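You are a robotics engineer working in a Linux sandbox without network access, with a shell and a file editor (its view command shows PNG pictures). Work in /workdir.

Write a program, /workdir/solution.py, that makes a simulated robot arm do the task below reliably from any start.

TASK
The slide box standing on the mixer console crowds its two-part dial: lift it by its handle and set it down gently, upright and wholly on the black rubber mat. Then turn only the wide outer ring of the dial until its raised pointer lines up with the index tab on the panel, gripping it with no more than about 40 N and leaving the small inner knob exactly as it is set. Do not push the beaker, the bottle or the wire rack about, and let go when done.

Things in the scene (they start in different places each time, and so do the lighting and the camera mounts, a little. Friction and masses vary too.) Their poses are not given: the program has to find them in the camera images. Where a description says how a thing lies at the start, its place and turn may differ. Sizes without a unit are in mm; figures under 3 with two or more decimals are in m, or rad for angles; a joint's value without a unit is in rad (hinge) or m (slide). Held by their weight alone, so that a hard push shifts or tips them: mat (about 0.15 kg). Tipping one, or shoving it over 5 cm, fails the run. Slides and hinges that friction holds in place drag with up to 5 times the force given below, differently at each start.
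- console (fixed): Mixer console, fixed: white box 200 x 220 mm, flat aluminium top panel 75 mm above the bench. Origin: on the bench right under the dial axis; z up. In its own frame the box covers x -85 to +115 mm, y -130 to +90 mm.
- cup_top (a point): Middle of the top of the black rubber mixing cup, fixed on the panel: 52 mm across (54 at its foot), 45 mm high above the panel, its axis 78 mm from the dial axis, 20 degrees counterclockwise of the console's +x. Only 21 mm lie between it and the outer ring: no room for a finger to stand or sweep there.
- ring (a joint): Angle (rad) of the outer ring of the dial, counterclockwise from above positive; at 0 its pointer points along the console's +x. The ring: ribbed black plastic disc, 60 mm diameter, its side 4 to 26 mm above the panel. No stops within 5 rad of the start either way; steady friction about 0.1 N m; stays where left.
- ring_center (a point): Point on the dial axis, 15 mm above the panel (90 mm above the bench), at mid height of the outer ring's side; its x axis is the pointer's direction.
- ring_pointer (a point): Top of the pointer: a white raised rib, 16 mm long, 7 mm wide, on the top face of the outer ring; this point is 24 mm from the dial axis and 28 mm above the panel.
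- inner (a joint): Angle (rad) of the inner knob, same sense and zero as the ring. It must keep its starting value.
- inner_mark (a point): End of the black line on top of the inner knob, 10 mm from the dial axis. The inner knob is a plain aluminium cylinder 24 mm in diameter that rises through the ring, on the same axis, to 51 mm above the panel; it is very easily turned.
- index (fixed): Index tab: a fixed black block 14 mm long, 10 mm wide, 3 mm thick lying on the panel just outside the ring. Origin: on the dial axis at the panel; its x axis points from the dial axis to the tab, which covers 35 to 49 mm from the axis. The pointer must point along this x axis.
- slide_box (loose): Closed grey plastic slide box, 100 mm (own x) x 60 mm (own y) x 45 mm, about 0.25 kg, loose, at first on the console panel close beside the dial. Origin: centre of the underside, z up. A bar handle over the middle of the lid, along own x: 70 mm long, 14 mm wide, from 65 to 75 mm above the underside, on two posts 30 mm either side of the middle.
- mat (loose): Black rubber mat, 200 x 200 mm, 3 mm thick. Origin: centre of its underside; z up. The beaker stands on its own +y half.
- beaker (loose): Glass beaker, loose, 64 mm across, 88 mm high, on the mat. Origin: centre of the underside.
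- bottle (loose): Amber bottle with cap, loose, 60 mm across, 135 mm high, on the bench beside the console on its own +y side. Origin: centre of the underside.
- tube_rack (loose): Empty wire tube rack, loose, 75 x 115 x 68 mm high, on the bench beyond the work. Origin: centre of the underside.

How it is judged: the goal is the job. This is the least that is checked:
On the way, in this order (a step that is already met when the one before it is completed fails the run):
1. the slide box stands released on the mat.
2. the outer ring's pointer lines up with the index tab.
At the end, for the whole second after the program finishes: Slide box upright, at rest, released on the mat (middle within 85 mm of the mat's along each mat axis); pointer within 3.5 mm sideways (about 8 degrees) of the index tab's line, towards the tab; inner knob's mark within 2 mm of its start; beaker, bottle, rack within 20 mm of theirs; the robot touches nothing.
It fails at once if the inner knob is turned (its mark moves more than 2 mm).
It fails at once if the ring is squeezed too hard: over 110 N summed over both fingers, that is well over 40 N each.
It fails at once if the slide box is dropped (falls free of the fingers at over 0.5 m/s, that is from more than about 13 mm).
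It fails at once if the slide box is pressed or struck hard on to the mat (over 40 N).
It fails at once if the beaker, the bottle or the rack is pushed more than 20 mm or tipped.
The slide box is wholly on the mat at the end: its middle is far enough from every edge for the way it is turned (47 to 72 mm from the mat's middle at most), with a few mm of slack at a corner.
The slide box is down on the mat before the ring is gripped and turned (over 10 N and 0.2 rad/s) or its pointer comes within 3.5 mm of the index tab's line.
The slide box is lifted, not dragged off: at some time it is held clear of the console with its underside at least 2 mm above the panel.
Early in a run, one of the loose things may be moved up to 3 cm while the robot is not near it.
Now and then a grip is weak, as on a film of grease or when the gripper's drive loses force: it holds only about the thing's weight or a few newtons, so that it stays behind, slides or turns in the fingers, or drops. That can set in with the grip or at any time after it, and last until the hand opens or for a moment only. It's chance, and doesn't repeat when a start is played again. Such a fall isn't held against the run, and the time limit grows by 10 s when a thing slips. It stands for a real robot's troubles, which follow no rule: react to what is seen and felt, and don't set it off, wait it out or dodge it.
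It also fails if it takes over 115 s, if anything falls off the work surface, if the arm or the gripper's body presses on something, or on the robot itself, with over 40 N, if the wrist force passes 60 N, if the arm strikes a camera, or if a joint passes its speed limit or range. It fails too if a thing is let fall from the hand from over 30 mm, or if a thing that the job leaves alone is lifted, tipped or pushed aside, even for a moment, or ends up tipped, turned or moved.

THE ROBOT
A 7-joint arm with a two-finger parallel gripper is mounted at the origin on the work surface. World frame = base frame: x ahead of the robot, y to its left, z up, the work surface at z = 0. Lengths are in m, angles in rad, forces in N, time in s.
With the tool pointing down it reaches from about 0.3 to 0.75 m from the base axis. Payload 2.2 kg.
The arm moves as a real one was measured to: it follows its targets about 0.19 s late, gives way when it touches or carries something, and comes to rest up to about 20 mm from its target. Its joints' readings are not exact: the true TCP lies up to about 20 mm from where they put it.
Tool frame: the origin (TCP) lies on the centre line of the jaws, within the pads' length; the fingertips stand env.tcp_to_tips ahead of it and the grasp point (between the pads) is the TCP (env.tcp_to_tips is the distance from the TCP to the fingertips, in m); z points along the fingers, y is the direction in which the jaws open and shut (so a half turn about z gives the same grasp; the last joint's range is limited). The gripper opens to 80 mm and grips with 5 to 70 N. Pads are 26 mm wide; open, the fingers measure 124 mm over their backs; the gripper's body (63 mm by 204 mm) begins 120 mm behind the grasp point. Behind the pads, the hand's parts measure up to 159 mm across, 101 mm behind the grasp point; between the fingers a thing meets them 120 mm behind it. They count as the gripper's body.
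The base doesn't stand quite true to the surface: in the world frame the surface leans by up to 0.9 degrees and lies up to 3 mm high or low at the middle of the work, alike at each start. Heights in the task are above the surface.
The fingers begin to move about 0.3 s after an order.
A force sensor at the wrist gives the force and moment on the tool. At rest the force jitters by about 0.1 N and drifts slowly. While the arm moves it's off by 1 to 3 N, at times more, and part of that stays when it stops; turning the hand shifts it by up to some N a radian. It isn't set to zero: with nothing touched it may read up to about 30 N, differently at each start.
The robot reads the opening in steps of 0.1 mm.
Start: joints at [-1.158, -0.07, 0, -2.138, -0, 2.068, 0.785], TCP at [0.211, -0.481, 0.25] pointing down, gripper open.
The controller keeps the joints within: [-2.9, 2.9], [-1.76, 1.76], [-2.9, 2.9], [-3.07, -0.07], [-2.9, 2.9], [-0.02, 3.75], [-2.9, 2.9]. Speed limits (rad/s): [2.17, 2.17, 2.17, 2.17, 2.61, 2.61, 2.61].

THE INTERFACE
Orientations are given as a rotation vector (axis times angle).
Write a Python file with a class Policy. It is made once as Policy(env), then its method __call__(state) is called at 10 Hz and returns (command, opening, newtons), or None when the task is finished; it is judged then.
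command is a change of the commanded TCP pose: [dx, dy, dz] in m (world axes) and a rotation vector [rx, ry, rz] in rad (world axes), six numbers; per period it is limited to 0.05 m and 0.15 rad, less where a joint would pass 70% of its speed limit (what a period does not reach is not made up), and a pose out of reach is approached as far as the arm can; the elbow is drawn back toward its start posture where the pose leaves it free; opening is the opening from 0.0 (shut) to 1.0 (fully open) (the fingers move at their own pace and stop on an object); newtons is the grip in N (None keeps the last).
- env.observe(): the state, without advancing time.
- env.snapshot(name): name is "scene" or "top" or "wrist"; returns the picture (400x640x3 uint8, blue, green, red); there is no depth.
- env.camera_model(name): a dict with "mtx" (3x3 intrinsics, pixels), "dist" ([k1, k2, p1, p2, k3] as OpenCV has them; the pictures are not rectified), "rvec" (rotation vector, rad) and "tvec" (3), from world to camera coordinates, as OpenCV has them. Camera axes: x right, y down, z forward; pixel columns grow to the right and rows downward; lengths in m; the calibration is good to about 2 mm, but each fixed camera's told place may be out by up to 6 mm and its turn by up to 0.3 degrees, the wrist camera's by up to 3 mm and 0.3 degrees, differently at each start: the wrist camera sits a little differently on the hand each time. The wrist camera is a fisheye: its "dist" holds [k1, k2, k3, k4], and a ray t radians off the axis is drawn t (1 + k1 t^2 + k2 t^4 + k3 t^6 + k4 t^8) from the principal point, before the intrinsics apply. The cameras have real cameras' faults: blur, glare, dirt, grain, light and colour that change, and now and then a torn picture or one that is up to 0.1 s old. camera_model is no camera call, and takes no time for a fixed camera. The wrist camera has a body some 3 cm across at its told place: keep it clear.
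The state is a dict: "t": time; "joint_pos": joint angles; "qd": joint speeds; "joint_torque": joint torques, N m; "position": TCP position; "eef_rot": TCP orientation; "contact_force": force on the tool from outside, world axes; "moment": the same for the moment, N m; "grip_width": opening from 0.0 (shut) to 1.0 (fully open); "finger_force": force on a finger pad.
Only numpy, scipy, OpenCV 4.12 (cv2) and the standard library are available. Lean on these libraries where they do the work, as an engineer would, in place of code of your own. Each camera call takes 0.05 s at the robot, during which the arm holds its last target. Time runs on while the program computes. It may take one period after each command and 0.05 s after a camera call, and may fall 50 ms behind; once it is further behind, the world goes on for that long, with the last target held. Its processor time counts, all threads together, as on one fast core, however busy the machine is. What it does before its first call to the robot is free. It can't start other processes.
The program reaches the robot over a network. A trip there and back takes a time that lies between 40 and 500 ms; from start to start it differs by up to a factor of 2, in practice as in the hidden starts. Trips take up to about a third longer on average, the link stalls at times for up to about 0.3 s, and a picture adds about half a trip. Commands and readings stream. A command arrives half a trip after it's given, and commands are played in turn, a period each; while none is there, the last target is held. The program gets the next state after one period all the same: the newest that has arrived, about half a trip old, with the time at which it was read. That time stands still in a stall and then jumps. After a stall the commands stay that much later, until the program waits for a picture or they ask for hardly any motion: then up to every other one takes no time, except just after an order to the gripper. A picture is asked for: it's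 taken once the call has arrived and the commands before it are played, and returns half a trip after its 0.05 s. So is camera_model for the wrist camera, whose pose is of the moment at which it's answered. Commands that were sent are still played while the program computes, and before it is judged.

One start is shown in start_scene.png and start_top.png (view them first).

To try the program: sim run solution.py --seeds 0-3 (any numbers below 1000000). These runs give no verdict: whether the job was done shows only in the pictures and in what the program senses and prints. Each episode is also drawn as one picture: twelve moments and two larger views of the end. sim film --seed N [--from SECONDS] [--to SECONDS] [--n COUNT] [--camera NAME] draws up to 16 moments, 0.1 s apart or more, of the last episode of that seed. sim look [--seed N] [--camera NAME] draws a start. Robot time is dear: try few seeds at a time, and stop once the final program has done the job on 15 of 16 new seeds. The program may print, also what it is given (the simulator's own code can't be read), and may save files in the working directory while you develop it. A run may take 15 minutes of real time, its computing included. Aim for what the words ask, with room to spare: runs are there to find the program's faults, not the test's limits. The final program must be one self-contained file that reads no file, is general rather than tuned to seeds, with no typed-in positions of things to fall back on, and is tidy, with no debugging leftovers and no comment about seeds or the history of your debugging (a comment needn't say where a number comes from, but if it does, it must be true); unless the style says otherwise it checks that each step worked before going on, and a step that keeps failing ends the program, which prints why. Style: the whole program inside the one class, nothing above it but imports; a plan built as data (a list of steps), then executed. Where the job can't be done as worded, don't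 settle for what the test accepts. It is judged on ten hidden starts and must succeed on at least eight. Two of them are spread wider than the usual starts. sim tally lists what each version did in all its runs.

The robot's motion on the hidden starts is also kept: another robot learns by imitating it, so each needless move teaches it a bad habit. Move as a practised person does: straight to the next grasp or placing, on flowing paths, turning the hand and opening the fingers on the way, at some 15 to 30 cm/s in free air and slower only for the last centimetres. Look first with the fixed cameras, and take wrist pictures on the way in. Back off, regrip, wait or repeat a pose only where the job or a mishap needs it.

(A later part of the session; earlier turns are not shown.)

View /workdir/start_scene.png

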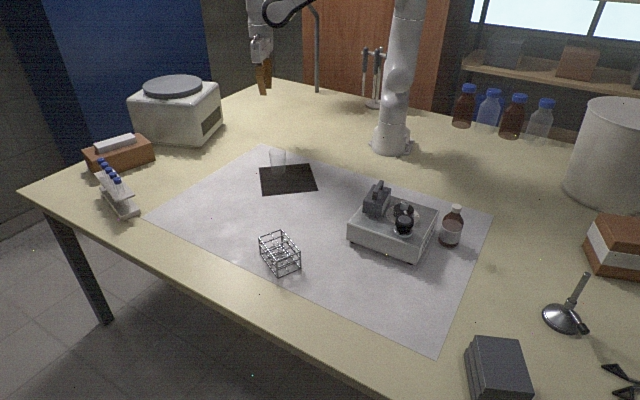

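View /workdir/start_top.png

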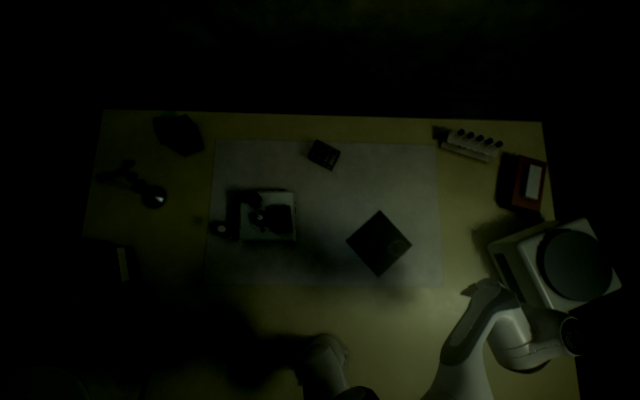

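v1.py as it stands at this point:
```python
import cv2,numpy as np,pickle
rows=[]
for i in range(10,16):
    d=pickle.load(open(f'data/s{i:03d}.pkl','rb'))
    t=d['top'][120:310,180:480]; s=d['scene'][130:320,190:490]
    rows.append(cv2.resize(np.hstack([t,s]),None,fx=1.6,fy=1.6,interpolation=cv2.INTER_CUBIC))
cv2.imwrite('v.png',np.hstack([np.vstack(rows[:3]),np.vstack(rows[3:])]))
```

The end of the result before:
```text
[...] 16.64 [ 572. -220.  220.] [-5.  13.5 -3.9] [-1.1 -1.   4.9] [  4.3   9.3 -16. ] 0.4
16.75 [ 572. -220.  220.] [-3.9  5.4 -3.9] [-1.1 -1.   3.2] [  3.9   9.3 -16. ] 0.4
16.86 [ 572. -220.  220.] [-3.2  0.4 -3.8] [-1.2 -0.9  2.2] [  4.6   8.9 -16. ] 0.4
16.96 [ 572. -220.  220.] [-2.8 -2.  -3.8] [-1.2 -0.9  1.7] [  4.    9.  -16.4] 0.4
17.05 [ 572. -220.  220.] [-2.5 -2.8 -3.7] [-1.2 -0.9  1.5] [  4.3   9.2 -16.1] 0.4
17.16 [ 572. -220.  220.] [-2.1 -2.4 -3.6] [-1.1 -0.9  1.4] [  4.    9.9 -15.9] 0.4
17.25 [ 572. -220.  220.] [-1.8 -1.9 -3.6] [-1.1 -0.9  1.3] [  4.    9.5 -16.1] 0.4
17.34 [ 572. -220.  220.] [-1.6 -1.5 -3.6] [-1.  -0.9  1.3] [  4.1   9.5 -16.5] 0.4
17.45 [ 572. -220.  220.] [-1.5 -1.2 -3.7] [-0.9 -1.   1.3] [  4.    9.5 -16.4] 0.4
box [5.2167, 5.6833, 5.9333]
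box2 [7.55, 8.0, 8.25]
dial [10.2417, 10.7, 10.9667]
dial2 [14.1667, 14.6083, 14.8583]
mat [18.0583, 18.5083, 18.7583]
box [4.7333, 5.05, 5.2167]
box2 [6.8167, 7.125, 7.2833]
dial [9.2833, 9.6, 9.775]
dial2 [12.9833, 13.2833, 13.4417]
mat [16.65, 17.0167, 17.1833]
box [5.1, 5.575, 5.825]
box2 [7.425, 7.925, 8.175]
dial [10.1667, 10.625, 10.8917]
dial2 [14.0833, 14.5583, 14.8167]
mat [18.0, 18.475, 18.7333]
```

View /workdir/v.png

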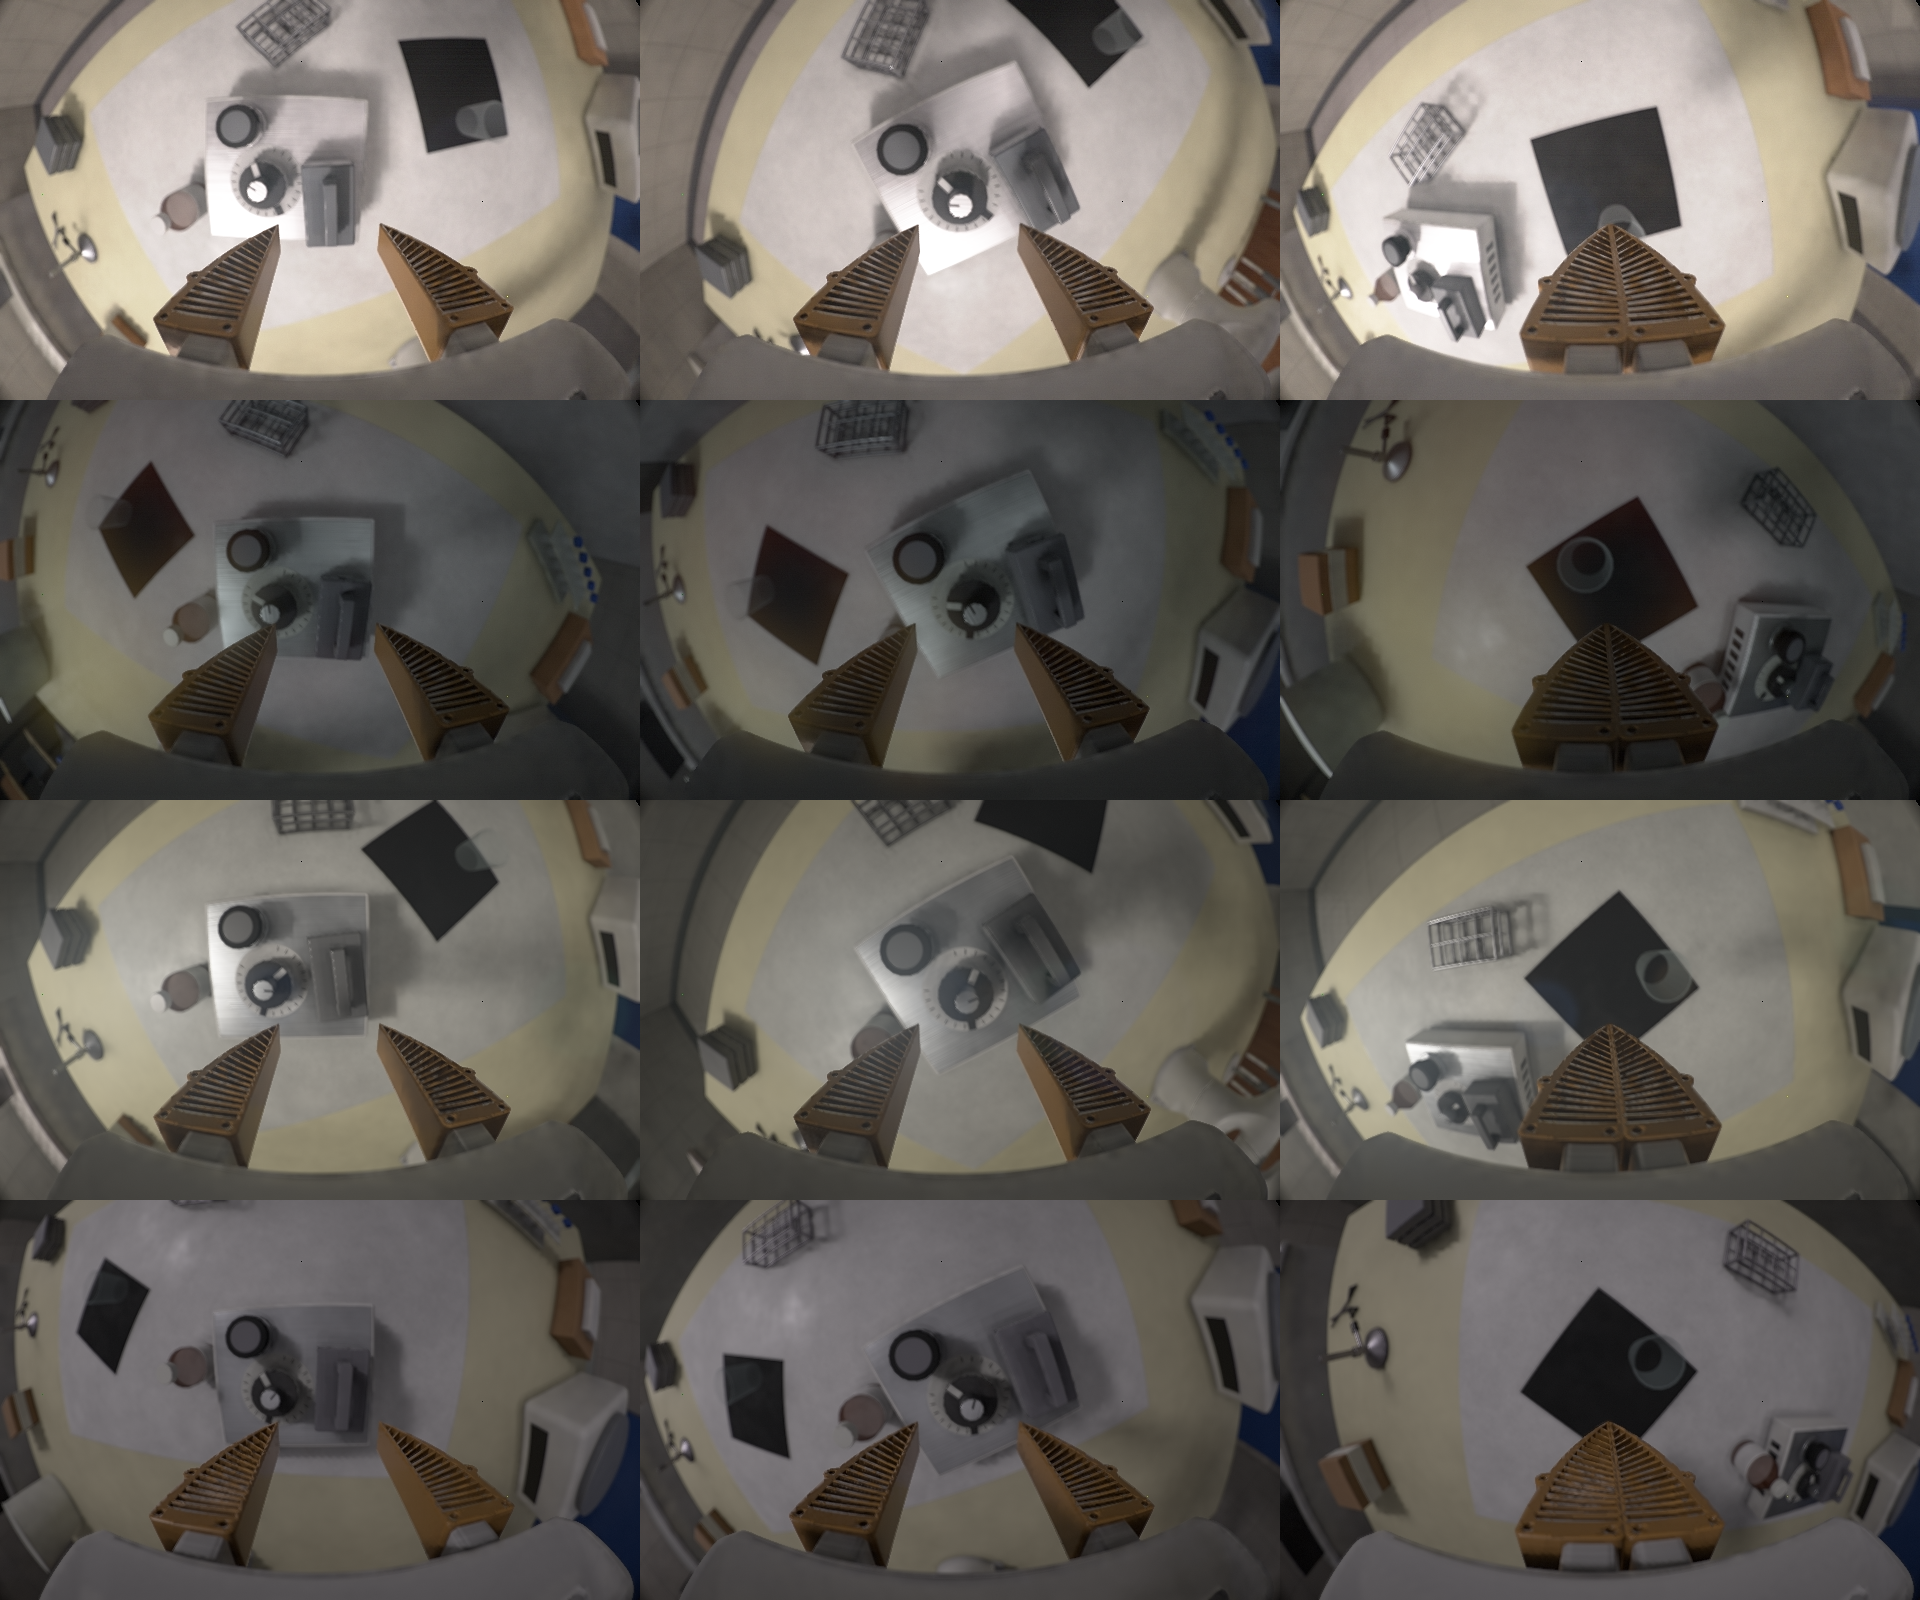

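```bash
cd /workdir; cat > v3.py <<'E'
import pickle,numpy as np,cv2
rows=[]
for i in range(4):
    log,pics,c,m=pickle.load(open(f'data/w{i:03d}.pkl','rb'))
    r=[]
    for k in (1,2,3):
        t=pics[k][1][100:270,200:410].astype(float); t=(np.clip(t/np.percentile(t,99.5),0,1)*255).astype(np.uint8)
        r.append(cv2.resize(t,None,fx=3,fy=3,interpolation=cv2.INTER_CUBIC))
    rows.append(np.hstack(r))
cv2.imwrite('v.png',np.vstack(rows))
E
python3 v3.py
```

View /workdir/v.png

View /workdir/pics/film_22_0.png

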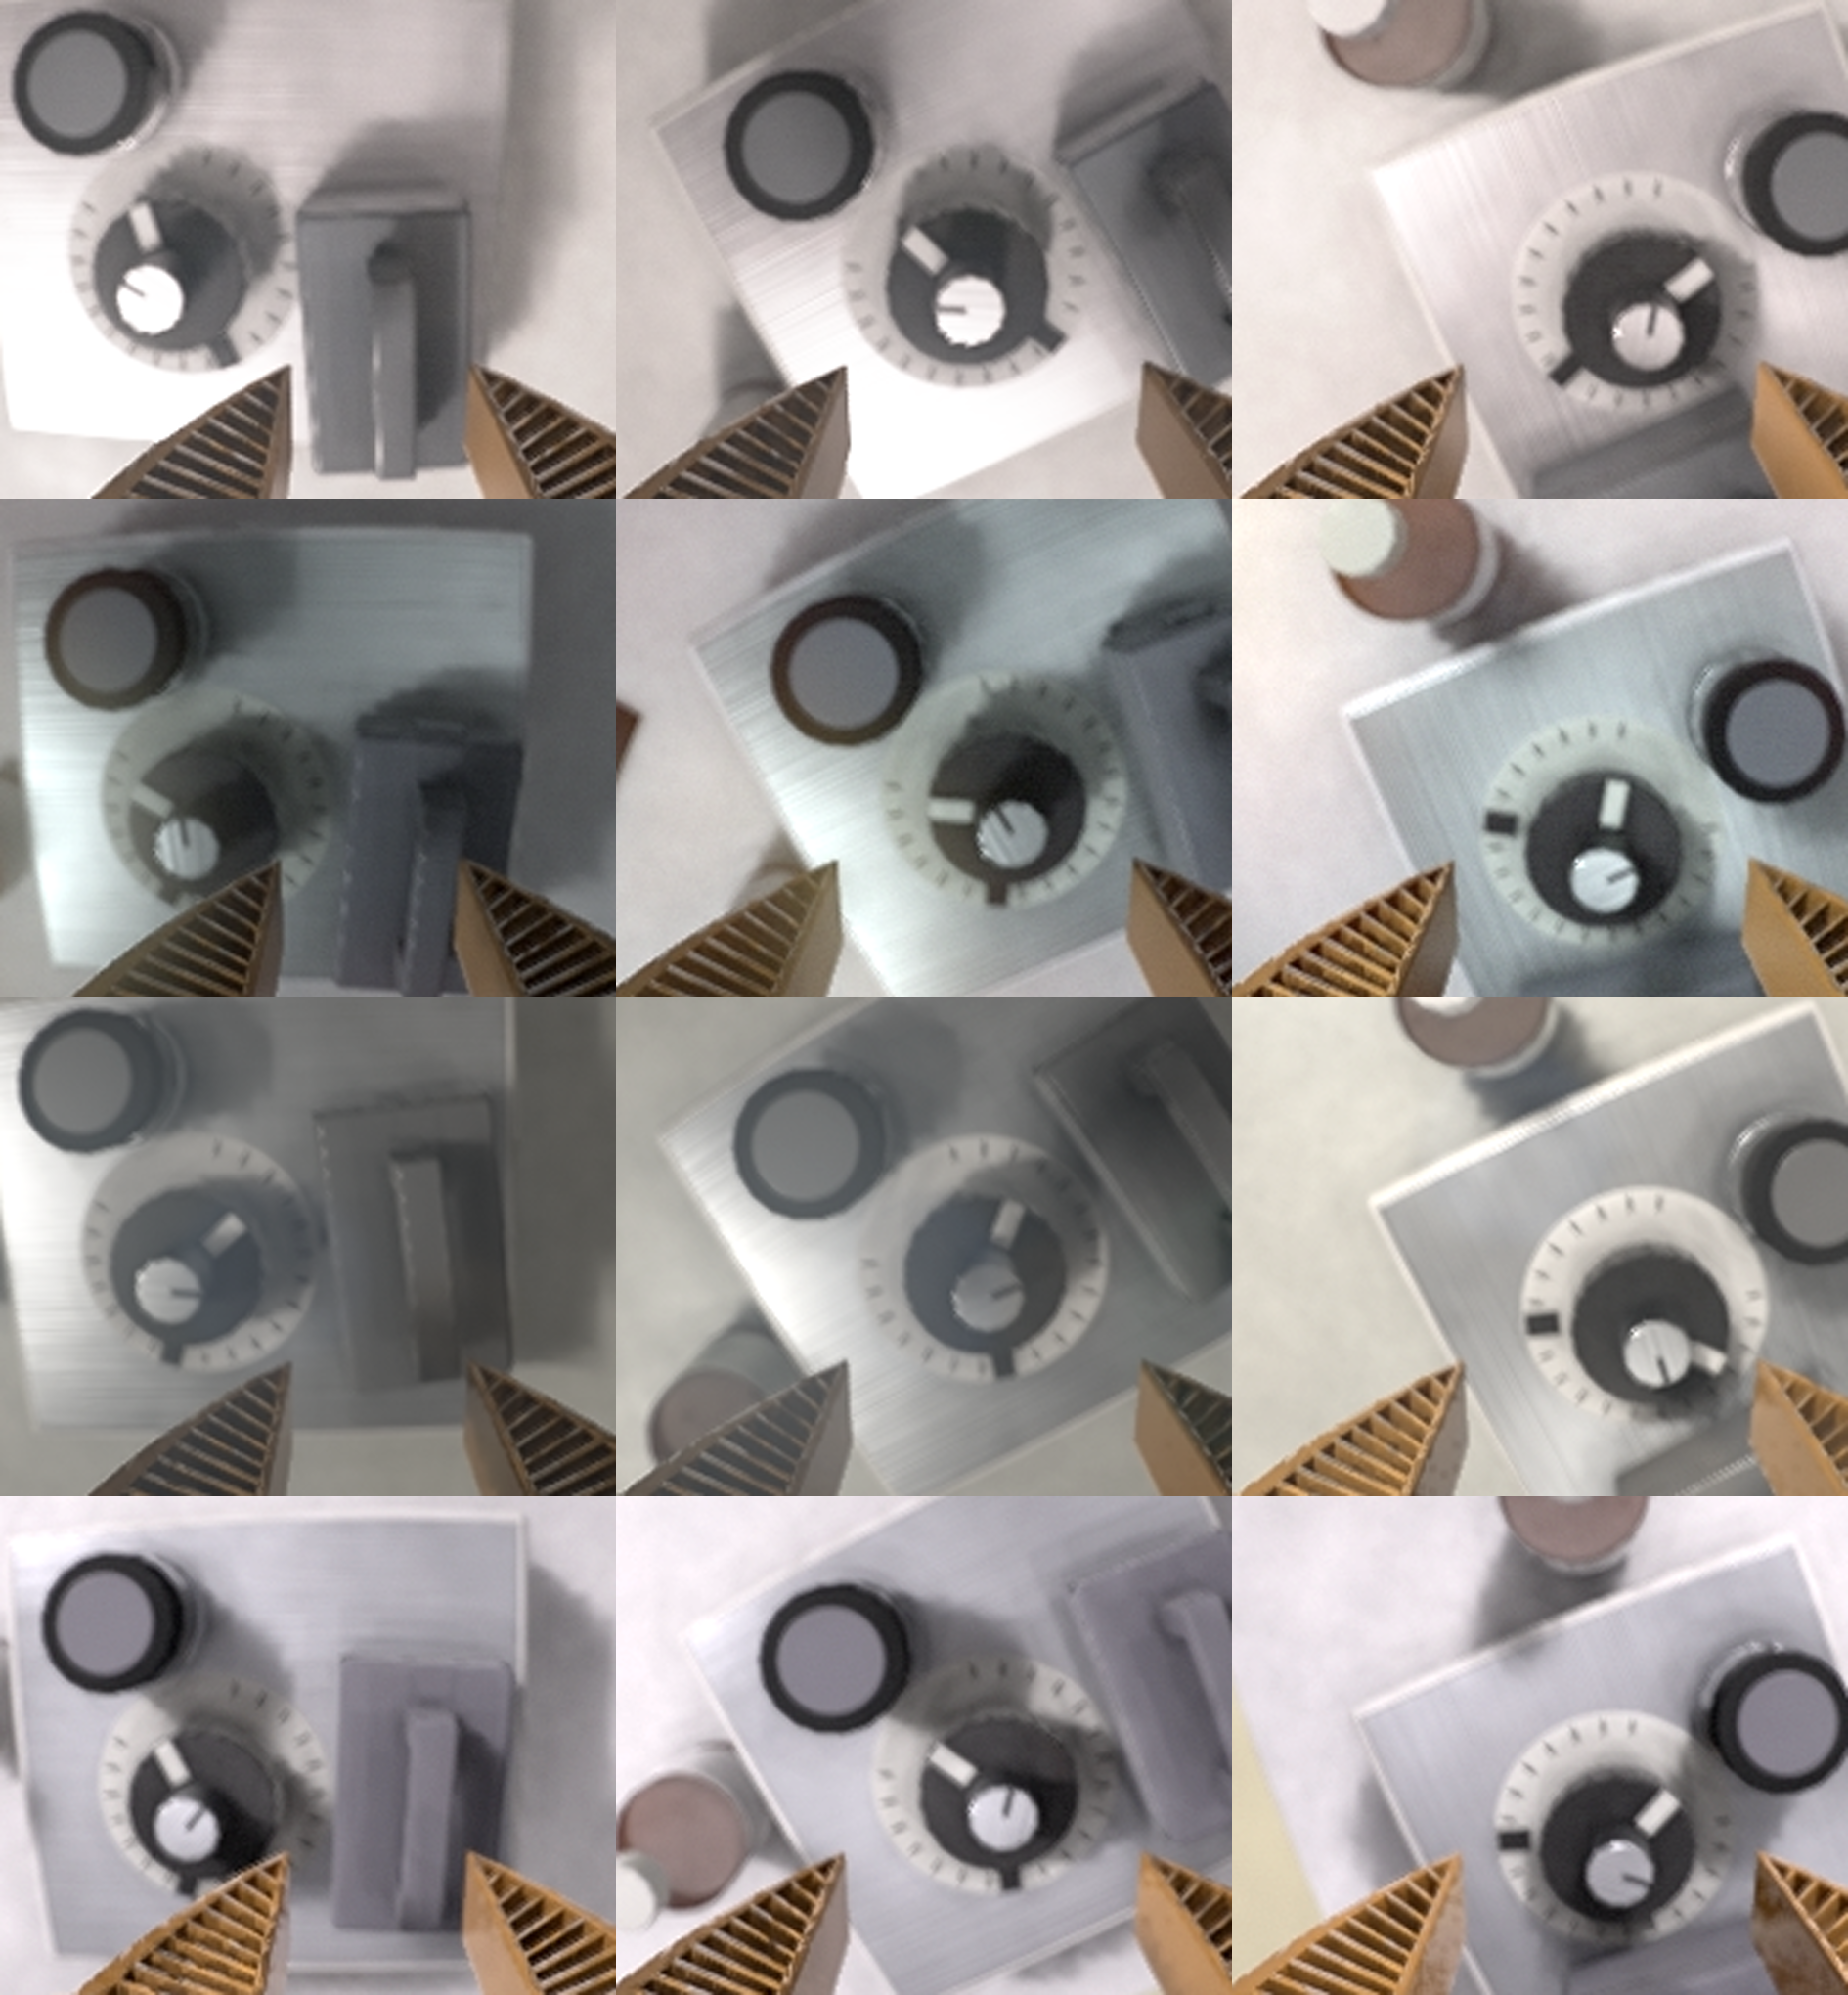

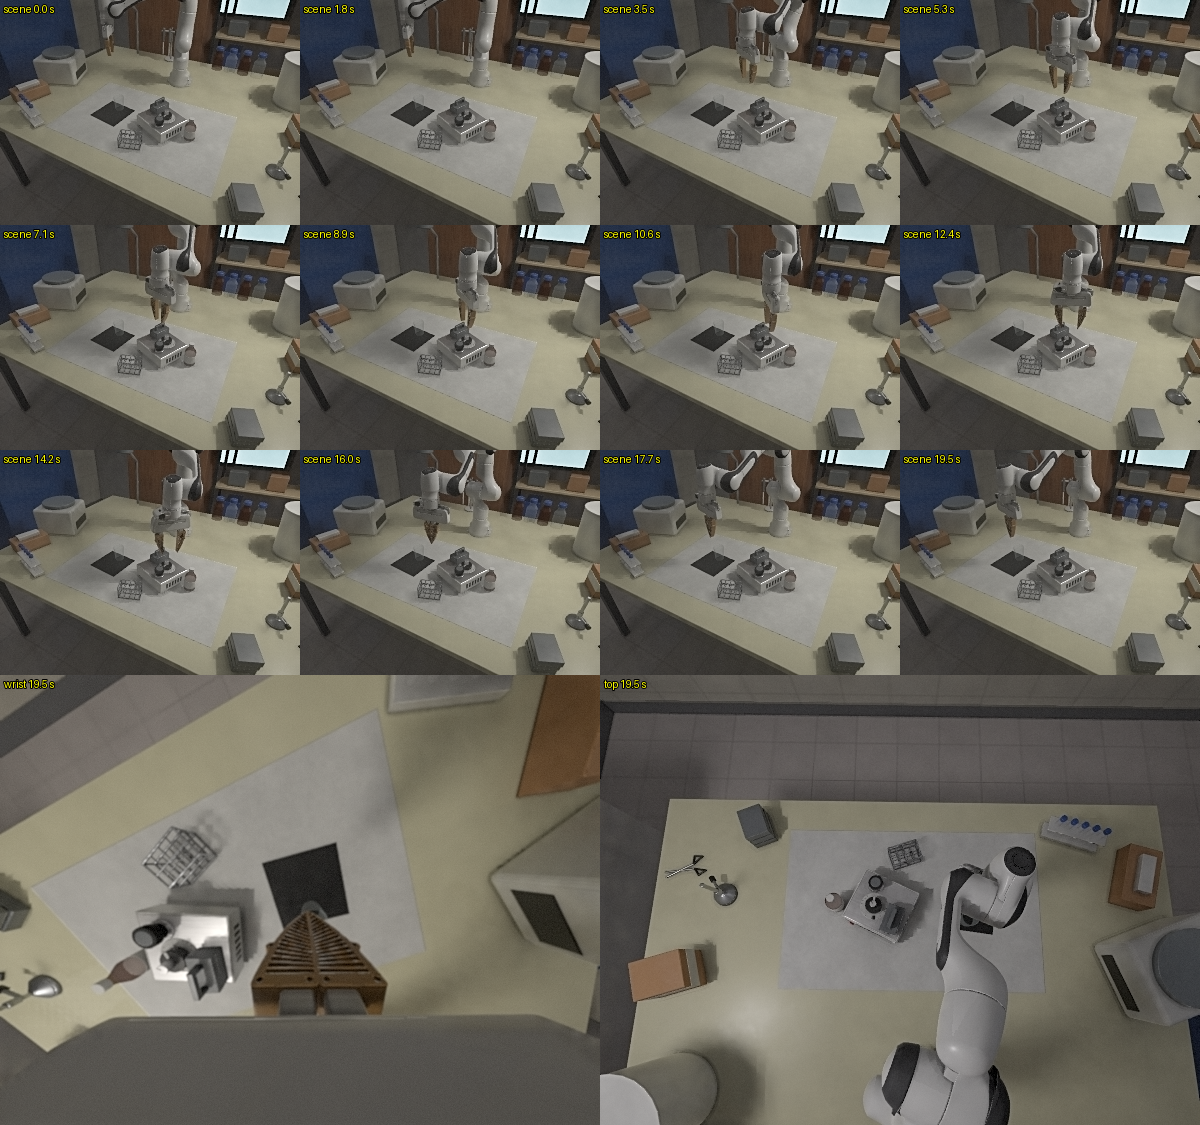

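```bash
cd /workdir; cat > a_head.py <<'E'
import numpy as np
import cv2
from scipy import fft
from scipy.optimize import least_squares
from scipy.spatial.transform import Rotation


class Policy:
E
cat > b_vision.py <<'E'
    # ------------------------------------------------------------------ vision

    class Shape:
        """A convex level outline: points along it with their outward normals, as complex numbers."""

        def __init__(self, points, normals):
            self.points, self.normals = np.array(points), np.array(normals)
            self.faces, first = np.unique(self.normals.round(6), return_index=True)
            self.offsets = (self.points[first] * self.faces.conj()).real

        @classmethod
        def rect(cls, length, width, middle=0.0, spacing=0.004):
            points, normals = [], []
            for normal, depth, side in ((1, length, width), (1j, width, length),
                                        (-1, length, width), (-1j, width, length)):
                count = max(2, round(side / spacing))
                along = ((np.arange(count) + 0.5) / count - 0.5) * side
                points += list(middle + normal * (depth / 2 + 1j * along))
                normals += [complex(normal)] * count
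            return cls(points, normals)

        @classmethod
        def circle(cls, radius, middle=0.0, count=36):
            normals = np.exp(2j * np.pi * np.arange(count) / count)
            return cls(middle + radius * normals, normals)

    class Model:
        """What a camera sees of a thing.

        outlines: (shape, height, shade, weight, side); shade is 1 if the inside is the darker, -1 if it
        is the lighter and 0 if it may be either; side is 1 or -1 to keep only the part that faces the
        camera or faces away. solids: (shape, bottom, top), prisms that hide what is behind them.
        A pose is (x, y, z, yaw, lean about x, lean about y).
        """

        def __init__(self, outlines, solids=()):
            self.solids = solids
            self.xy = np.concatenate([o[0].points for o in outlines])
            self.normal = np.concatenate([o[0].normals for o in outlines])
            counts = [len(o[0].points) for o in outlines]
            self.z, self.shade, self.weight, self.side = np.repeat([o[1:] for o in outlines], counts, axis=0).T

        @staticmethod
        def place(pose, xy, z):
            """World coordinates of points given in the thing's own frame."""
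            turned = xy * np.exp(1j * pose[3])
            local = np.stack(np.broadcast_arrays(turned.real, turned.imag, z), axis=-1)
            return local @ Rotation.from_rotvec([pose[4], pose[5], 0]).as_matrix().T + pose[:3]

        @staticmethod
        def local(pose, point):
            return complex(*(point[:2] - pose[:2])) * np.exp(-1j * pose[3]), point[2] - pose[2]

        def unhidden(self, pose, eye, xy, z):
            """Whether the sight lines from these points to the eye miss all the solids."""
            eye_xy, eye_z = self.local(pose, eye)
            clear = np.ones(xy.shape, bool)
            for shape, bottom, top in self.solids:
                start = (xy[..., None] * shape.faces.conj()).real - shape.offsets + 0.0005
                rate = ((eye_xy - xy)[..., None] * shape.faces.conj()).real
                cross = -start / np.where(rate == 0, 1e-12, rate)
                enter = np.maximum(np.where(rate < 0, cross, 0).max(-1), (bottom - z) / (eye_z - z))
                leave = np.minimum(np.where(rate >= 0, cross, 1).min(-1), (top - 0.0005 - z) / (eye_z - z))
                clear &= enter >= leave
            return clear

        def visible(self, pose, eye):
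            facing = ((self.local(pose, eye)[0] - self.xy) * self.normal.conj()).real
            return np.flatnonzero((facing * self.side >= 0) & self.unhidden(pose, eye, self.xy, self.z))

    class View:
        """One picture with its camera's pose and lens."""

        def __init__(self, picture, lens, rotation, eye):
            self.picture, self.lens, self.rotation, self.eye = picture, lens, rotation, eye
            grey = cv2.medianBlur(cv2.cvtColor(picture, cv2.COLOR_BGR2GRAY), 3) * 0.5 + picture.mean(axis=2) * 0.5
            self.grey = cv2.GaussianBlur(grey.astype(np.float32), (0, 0), 0.6)
            self.slope = np.dstack([cv2.Sobel(self.grey, -1, 1, 0), cv2.Sobel(self.grey, -1, 0, 1)])
            self.noise = 2 * np.median(np.linalg.norm(self.slope[::4, ::4], axis=2))
            self.free = np.ones(self.grey.shape, np.float32)

        def project(self, points):
            x, y, z = np.moveaxis((points - self.eye) @ self.rotation.T, -1, 0)
            k, matrix = self.lens["dist"], self.lens["mtx"]
            if len(k) == 4:
                off_axis = np.hypot(x, y) + 1e-12
                t = np.arctan2(off_axis, z)
                scale = t * np.polyval([*k[::-1], 1], t * t) / off_axis
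                u, v = x * scale, y * scale
            else:
                x, y = x / z, y / z
                r2 = x * x + y * y
                scale = np.polyval([k[4], k[1], k[0], 1], r2)
                u = x * scale + 2 * k[2] * x * y + k[3] * (r2 + 2 * x * x)
                v = y * scale + 2 * k[3] * x * y + k[2] * (r2 + 2 * y * y)
            return np.stack([u * matrix[0, 0] + matrix[0, 2], v * matrix[1, 1] + matrix[1, 2]], axis=-1)

        @staticmethod
        def sample(layer, pixels):
            grid = pixels.reshape(len(pixels), -1, 2).astype(np.float32)
            return cv2.remap(layer, grid, None, cv2.INTER_LINEAR).reshape(pixels.shape[:-1] + layer.shape[2:])

        def block(self, points):
            """Leave out the part of the picture that the hull of these points covers, and a margin."""
            hull = cv2.convexHull(self.project(points).round().astype(np.int32))
            cv2.fillConvexPoly(self.free, hull, 0)
            cv2.polylines(self.free, [hull], True, 0, 9)

        def plan_edges(self, xs, ys, z):
            """Edge directions in the level plane at height z, as complex numbers of length 0 to 1."""
            pixels = self.project(np.stack(np.broadcast_arrays(xs[:, None], ys, z), axis=-1))
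            grey = self.sample(self.grey, pixels)
            slope = cv2.Sobel(grey, -1, 0, 1) + 1j * cv2.Sobel(grey, -1, 1, 0)
            floor = 2 * np.median(abs(slope)) + 0.12 * cv2.blur(grey, (9, 9)) + 1e-3
            return slope / np.hypot(abs(slope), floor) * cv2.erode(self.sample(self.free, pixels), None)

    def search(self, views, model, around, reach, cell, yaws, keep=1):
        """The best poses of a model at the height of `around` and within `reach` of it, by correlation."""
        reach = np.ceil(np.broadcast_to(reach, 2) / cell).astype(int)
        size = [fft.next_fast_len(2 * (r + int(abs(model.xy).max() / cell) + 2)) for r in reach]
        xs, ys = (c + cell * (np.arange(n) - n // 2) for c, n in zip(around, size))
        order = np.where(model.shade == 0, 2, 1)
        layers = sorted(set(zip(model.z, order)))
        spectra = [[fft.fft2(v.plan_edges(xs, ys, around[2] + z) ** int(n)) for z, n in layers] for v in views]
        window = tuple(slice(n // 2 - r, n // 2 + r + 1) for n, r in zip(size, reach))
        scores = []
        for yaw in yaws:
            at = model.xy * np.exp(1j * yaw) / cell
            rows, columns = np.rint(at.real).astype(int), np.rint(at.imag).astype(int)
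            value = (model.normal * np.exp(1j * yaw)) ** order * np.where(order == 1, model.shade, 1) * model.weight
            total = 0
            for view, spectrum in zip(views, spectra):
                seen = model.visible(np.r_[around[:3], yaw, 0, 0], view.eye)
                for (z, n), layer in zip(layers, spectrum):
                    i = seen[(model.z[seen] == z) & (order[seen] == n)]
                    if len(i):
                        kernel = np.zeros(size, np.complex64)
                        np.add.at(kernel, (rows[i], columns[i]), value[i] / model.weight[seen].sum())
                        total = total + layer * fft.fft2(kernel).conj()
            scores.append(cv2.GaussianBlur(fft.ifft2(total).real, (0, 0), 0.7)[window])
        scores, poses = np.array(scores), []
        for _ in range(keep):
            k, i, j = np.unravel_index(scores.argmax(), scores.shape)
            poses.append(np.array([xs[window[0]][i], ys[window[1]][j], around[2], yaws[k], 0, 0]))
            scores[max(k - 2, 0):k + 3, max(i - 2, 0):i + 3, max(j - 2, 0):j + 3] = -1
        return poses

    def edge_response(self, view, model, pose, shifts):
        """For a model's visible edge points: how strong and how well aligned the picture's edge is, sideways of each."""
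        seen = model.visible(pose, view.eye)
        pixels = view.project(model.place(pose, model.xy[seen], model.z[seen]))
        inside = view.sample(view.free, pixels) > 0.9
        seen, pixels = seen[inside], pixels[inside]
        if len(seen) < 15:
            return None
        along, outward = (view.project(model.place(pose, model.xy[seen] + d * model.normal[seen], model.z[seen])) - pixels
                          for d in (0.001j, 0.001))
        across = along[:, ::-1] * [1, -1]
        across *= (np.sign((across * outward).sum(1)) / np.linalg.norm(across, axis=1))[:, None]
        line = pixels[:, None] + shifts[:, None] * across[:, None]
        slope = view.sample(view.slope, line)
        rise = (slope * across[:, None]).sum(2)
        shade = model.shade[seen, None]
        rise = np.where(shade == 0, abs(rise), np.maximum(rise * shade, 0))
        floor = view.noise + 0.12 * view.sample(view.grey, pixels)[:, None] + 1e-3
        clarity = rise ** 2 / ((slope ** 2).sum(2) + floor ** 2)
        return seen, pixels, across, rise, clarity

    def refine(self, view, model, pose, freedom, spans=(4, 2.5, 1.5)):
        """Fit a model's edges to the picture's. Returns the pose and how well it fits, from 0 to 1.

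        freedom: how far each of the pose's six numbers is expected to be off; 0 holds it.
        """
        start, step = pose, np.zeros(6)
        for span in spans:
            shifts = np.arange(-span, span + 0.01, 0.25)
            response = self.edge_response(view, model, pose, shifts)
            if response is None:
                return start, 0.0
            seen, pixels, across, rise, clarity = response
            best = (rise * np.exp(-0.5 * (shifts / (1.5 * span)) ** 2)).argmax(1)
            weight = np.sqrt(model.weight[seen]) * clarity[np.arange(len(seen)), best] * (abs(shifts[best]) < span)
            found = pixels + shifts[best, None] * across

            def misfit(trial):
                drawn = view.project(model.place(start + trial * freedom, model.xy[seen], model.z[seen]))
                miss = ((drawn - found) * across).sum(1)
                return np.r_[weight * np.arcsinh(2 * miss), trial]

            step = least_squares(misfit, step, method="lm", ftol=1e-3).x
            pose = start + step * freedom
        response = self.edge_response(view, model, pose, np.array([-0.5, 0.0, 0.5]))
        if response is None:
            return start, 0.0
        return pose, np.average(response[4].max(1), weights=model.weight[response[0]])

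    def locate(self, views, model, guesses, freedom):
        """The guess that fits best once refined: its pose in each view, and the mean fit."""
        trials = [[self.refine(view, model, guess, np.array(freedom)) for view in views] for guess in guesses]
        poses, fits = zip(*max(trials, key=lambda trial: sum(fit for _, fit in trial)))
        return np.array(poses), np.array(fits)

    def build_models(self):
        rect, circle = self.Shape.rect, self.Shape.circle
        panel, cup = self.PANEL, 0.078 * np.exp(1j * self.CUP_BEARING)
        housing = rect(0.2, 0.22, 0.015 - 0.02j, 0.006)
        ring, knob, cup_wall = circle(0.03), circle(0.012, count=20), circle(0.026, cup)
        dial_outlines = [
            (circle(0.05), panel, 0, 0.7, 0),
            (ring, panel + 0.026, 1, 1.5, -1), (ring, panel + 0.004, 1, 1, 1),
            (knob, panel + 0.051, -1, 1, 0),
            (cup_wall, panel + 0.045, 1, 1.5, -1), (circle(0.0195, cup), panel + 0.045, -1, 1, 0),
            (circle(0.027, cup), panel + 0.004, 1, 1, 1)]
        solids = [(housing, 0.008, panel), (ring, panel + 0.004, panel + 0.026),
                  (knob, panel, panel + 0.051), (cup_wall, panel, panel + 0.045)]
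        self.console_model = self.Model(
            dial_outlines + [(housing, panel, 0, 0.6, 0), (housing, 0.008, 0, 0.6, 1)], solids)
        body, handle = rect(0.1, 0.06), rect(0.07, 0.014, spacing=0.003)
        self.box_model = self.Model(
            [(body, 0.0, 0, 0.7, 1), (body, 0.045, 0, 1, 0), (handle, 0.075, 0, 1, 0)],
            [(body, 0.0, 0.045), (handle, 0.065, 0.075)])
        self.mat_model = self.Model([(rect(0.2, 0.2, spacing=0.005), 0.002, 1, 1, 0)])
        glass = circle(0.032, count=48)
        self.beaker_model = self.Model([(glass, 0.088, 0, 1, 0), (glass, 0.0, -1, 1, 1), (glass, 0.044, 0, 0, 0)])

E
cat > t1.py <<'E'
import pickle,time,sys
exec(open('a_head.py').read()+"    PANEL=.075; CUP_BEARING=np.radians(20)\n"+open('b_vision.py').read())
np.set_printoptions(precision=4,suppress=True,linewidth=200)
P=Policy(); P.build_models()
def mk(im,m):
    R=Rotation.from_rotvec(m['rvec']).as_matrix(); return P.View(im,m,R,-R.T@m['tvec'])
def draw(v,items,c,half,k):
    t=v.picture.astype(float); u=np.clip(v.project(c[:3]).astype(int),half,[640-half,400-half])
    t=t[u[1]-half:u[1]+half,u[0]-half:u[0]+half]; t=(np.clip(t/np.percentile(t,99),0,1)*255).astype(np.uint8)
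    t=cv2.resize(t,None,fx=k,fy=k,interpolation=cv2.INTER_CUBIC)
    for (m,p),col in zip(items,[(0,0,255),(0,255,0),(255,0,0),(0,255,255)]):
        s=m.visible(p,v.eye); s=s[m.weight[s]>0]
        for q in (v.project(m.place(p,m.xy[s],m.z[s]))-u+half+.5)*k-.5: cv2.circle(t,tuple((q*8).astype(int)),6,col,-1,cv2.LINE_AA,3)
    return t
FLAT=[.01,.01,0,.1,0,0]
if __name__=='__main__':
  ims=[]
  for i in range(16):
    d=pickle.load(open(f'data/s{i:03d}.pkl','rb')); vs=[mk(d[n],d[n+'_m']) for n in('scene','top')]
    t=time.time(); A=np.array([.53,0,0.])
    g=P.search(vs,P.console_model,A,(.25,.45),.005,np.radians(np.arange(-180,180,6)),3); t1=time.time()-t
    c,f=P.locate(vs,P.console_model,g,FLAT)
    fs=[P.locate(vs,P.console_model,[x],FLAT)[1].round(2) for x in g]
    g=P.search(vs,P.mat_model,A,(.3,.5),.005,np.radians(np.arange(-45,45,5)))
    m,fm=P.locate(vs,P.mat_model,g,FLAT)
    C=np.average(c,0,f);M=np.average(m,0,fm)
    e=[v.eye for v in vs]
    for v,p,ee in zip(vs,c,e): v.eye=ee+(C-p)[:3]
    g=P.search(vs,P.box_model,C+[0,0,.075,0,0,0],.13,.003,C[3]+np.radians(np.arange(-90,90,7.5)),2)
    b,fb=P.locate(vs,P.box_model,g,[.003,.003,0,.05,0,0])
    r=[draw(v,[(P.console_model,C),(P.box_model,bb)],C+[0,0,.075,0,0,0],50,2.4) for v,bb in zip(vs,b)]
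    for v,p,ee in zip(vs,m,e): v.eye=ee+(M-p)[:3]
    g=P.search(vs,P.beaker_model,M+[0,0,.003,0,0,0],.1,.002,[0.])
    r+=[draw(v,[(P.mat_model,M),(P.beaker_model,g[0])],M,50,2.4) for v,bb in zip(vs,b)]
    ims.append(np.hstack(r))
    print(i,round(t1,2),round(time.time()-t,2),C[:4],fs,fm,fb,np.round(P.Model.local(C,b.mean(0))[0],3),np.degrees(b[:,3]-C[3]).round(),np.round(P.Model.local(M,g[0])[0],3))
  cv2.imwrite('v.png',np.hstack([np.vstack(ims[:8]),np.vstack(ims[8:])]))
E
OMP_NUM_THREADS=1 python3 t1.py
```

View /workdir/v.png

```text
0 1.17 2.33 [ 0.5471  0.1373  0.     -0.4354] [array([0.74, 0.66]), array([0.5 , 0.39]), array([0.74, 0.66])] [0.977  0.9805] [0.7006 0.5068] (-0.018-0.082j) [8. 6.] (-0.057+0.001j)
1 0.97 2.07 [ 0.544  -0.104   0.      0.3921] [array([0.72, 0.82]), array([0.62, 0.82]), array([0.69, 0.66])] [0.9838 0.9856] [0.7192 0.8113] (-0.006-0.079j) [-4. -3.] (-0.012+0.049j)
2 0.8 1.86 [ 0.5524  0.1649  0.     -0.3796] [array([0.73, 0.8 ]), array([0.72, 0.8 ]), array([0.44, 0.59])] [0.9631 0.9781] [0.7469 0.5932] (0.01-0.084j) [8. 6.] (0.119+0.059j)
3 1.01 1.96 [ 0.4257 -0.1775  0.      0.0618] [array([0.65, 0.86]), array([0.68, 0.86]), array([0.63, 0.86])] [0.9847 0.9835] [0.7005 0.7712] (0.011-0.079j) [-0. -2.] (0.059-0.022j)
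4 0.81 1.76 [ 0.5006  0.3007  0.     -0.3786] [array([0.73, 0.8 ]), array([0.74, 0.8 ]), array([0.46, 0.59])] [0.98   0.9799] [0.7752 0.8401] (0.015-0.081j) [7. 6.] (0.058-0.056j)
5 1.0 2.02 [ 0.4213 -0.2553  0.     -0.1689] [array([0.69, 0.83]), array([0.69, 0.82]), array([0.44, 0.61])] [0.9785 0.9821] [0.6677 0.8076] (0.024-0.078j) [-1. -1.] (-0.002-0.062j)
6 1.04 2.27 [ 0.5248  0.1952  0.     -0.1153] [array([0.76, 0.78]), array([0.76, 0.78]), array([0.43, 0.48])] [0.9114 0.9745] [0.7331 0.7486] (0.027-0.082j) [-6. -6.] (0.056+0.035j)
7 0.91 2.0 [ 0.5577 -0.2493  0.     -0.2487] [array([0.72, 0.82]), array([0.72, 0.83]), array([0.71, 0.8 ])] [0.985  0.9847] [0.6959 0.817 ] (0.002-0.082j) [8. 8.] (-0.071+0.037j)
8 1.04 2.17 [0.425  0.1932 0.     0.2312] [array([0.68, 0.46]), array([0.69, 0.31]), array([0.43, 0.37])] [0.9791 0.9633] [0.8067 0.4673] (-0.006-0.084j) [-3. -3.] (0.01+0.054j)
9 1.01 2.53 [ 0.4752 -0.2787  0.      0.2553] [array([0.75, 0.79]), array([0.73, 0.8 ]), array([0.74, 0.79])] [0.9852 0.9792] [0.7043 0.7298] (0.022-0.075j) [-0. -1.] (-0.023-0.057j)
10 1.45 3.1 [ 0.5075  0.1004  0.     -0.3226] [array([0.69, 0.85]), array([0.7 , 0.85]), array([0.65, 0.86])] [0.9743 0.9818] [0.7887 0.7603] (0.025-0.086j) [-1. -2.] (-0.057+0.026j)
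11 1.25 2.48 [ 0.4855  0.1106  0.     -0.4242] [array([0.75, 0.67]), array([0.5 , 0.48]), array([0.78, 0.67])] [0.9777 0.9538] [0.8106 0.6755] (-0.006-0.09j) [4. 1.] (0.066-0.004j)
12 1.2 2.32 [ 0.4345 -0.1494  0.     -0.2951] [array([0.69, 0.81]), array([0.66, 0.81]), array([0.5 , 0.52])] [0.9817 0.9834] [0.7259 0.7981] (-0.007-0.085j) [ 4. -0.] (-0.05-0.06j)
13 1.05 2.42 [ 0.5097 -0.2803  0.     -0.184 ] [array([0.67, 0.77]), array([0.67, 0.77]), array([0.48, 0.51])] [0.9859 0.9789] [0.757  0.7522] (-0.003-0.077j) [ 1. -1.] (0.043-0.065j)
14 0.99 1.89 [ 0.505  -0.1301  0.      0.2947] [array([0.65, 0.81]), array([0.64, 0.81]), array([0.47, 0.53])] [0.9824 0.9809] [0.6743 0.7229] (0.017-0.085j) [-7. -3.] (-0.065+0.019j)
15 0.94 1.87 [ 0.5145  0.1411  0.     -0.4252] [array([0.64, 0.8 ]), array([0.43, 0.66]), array([0.48, 0.47])] [0.976 0.984] [0.7839 0.8637] (0.022-0.088j) [ 0. -0.] (0.055+0.028j)
```

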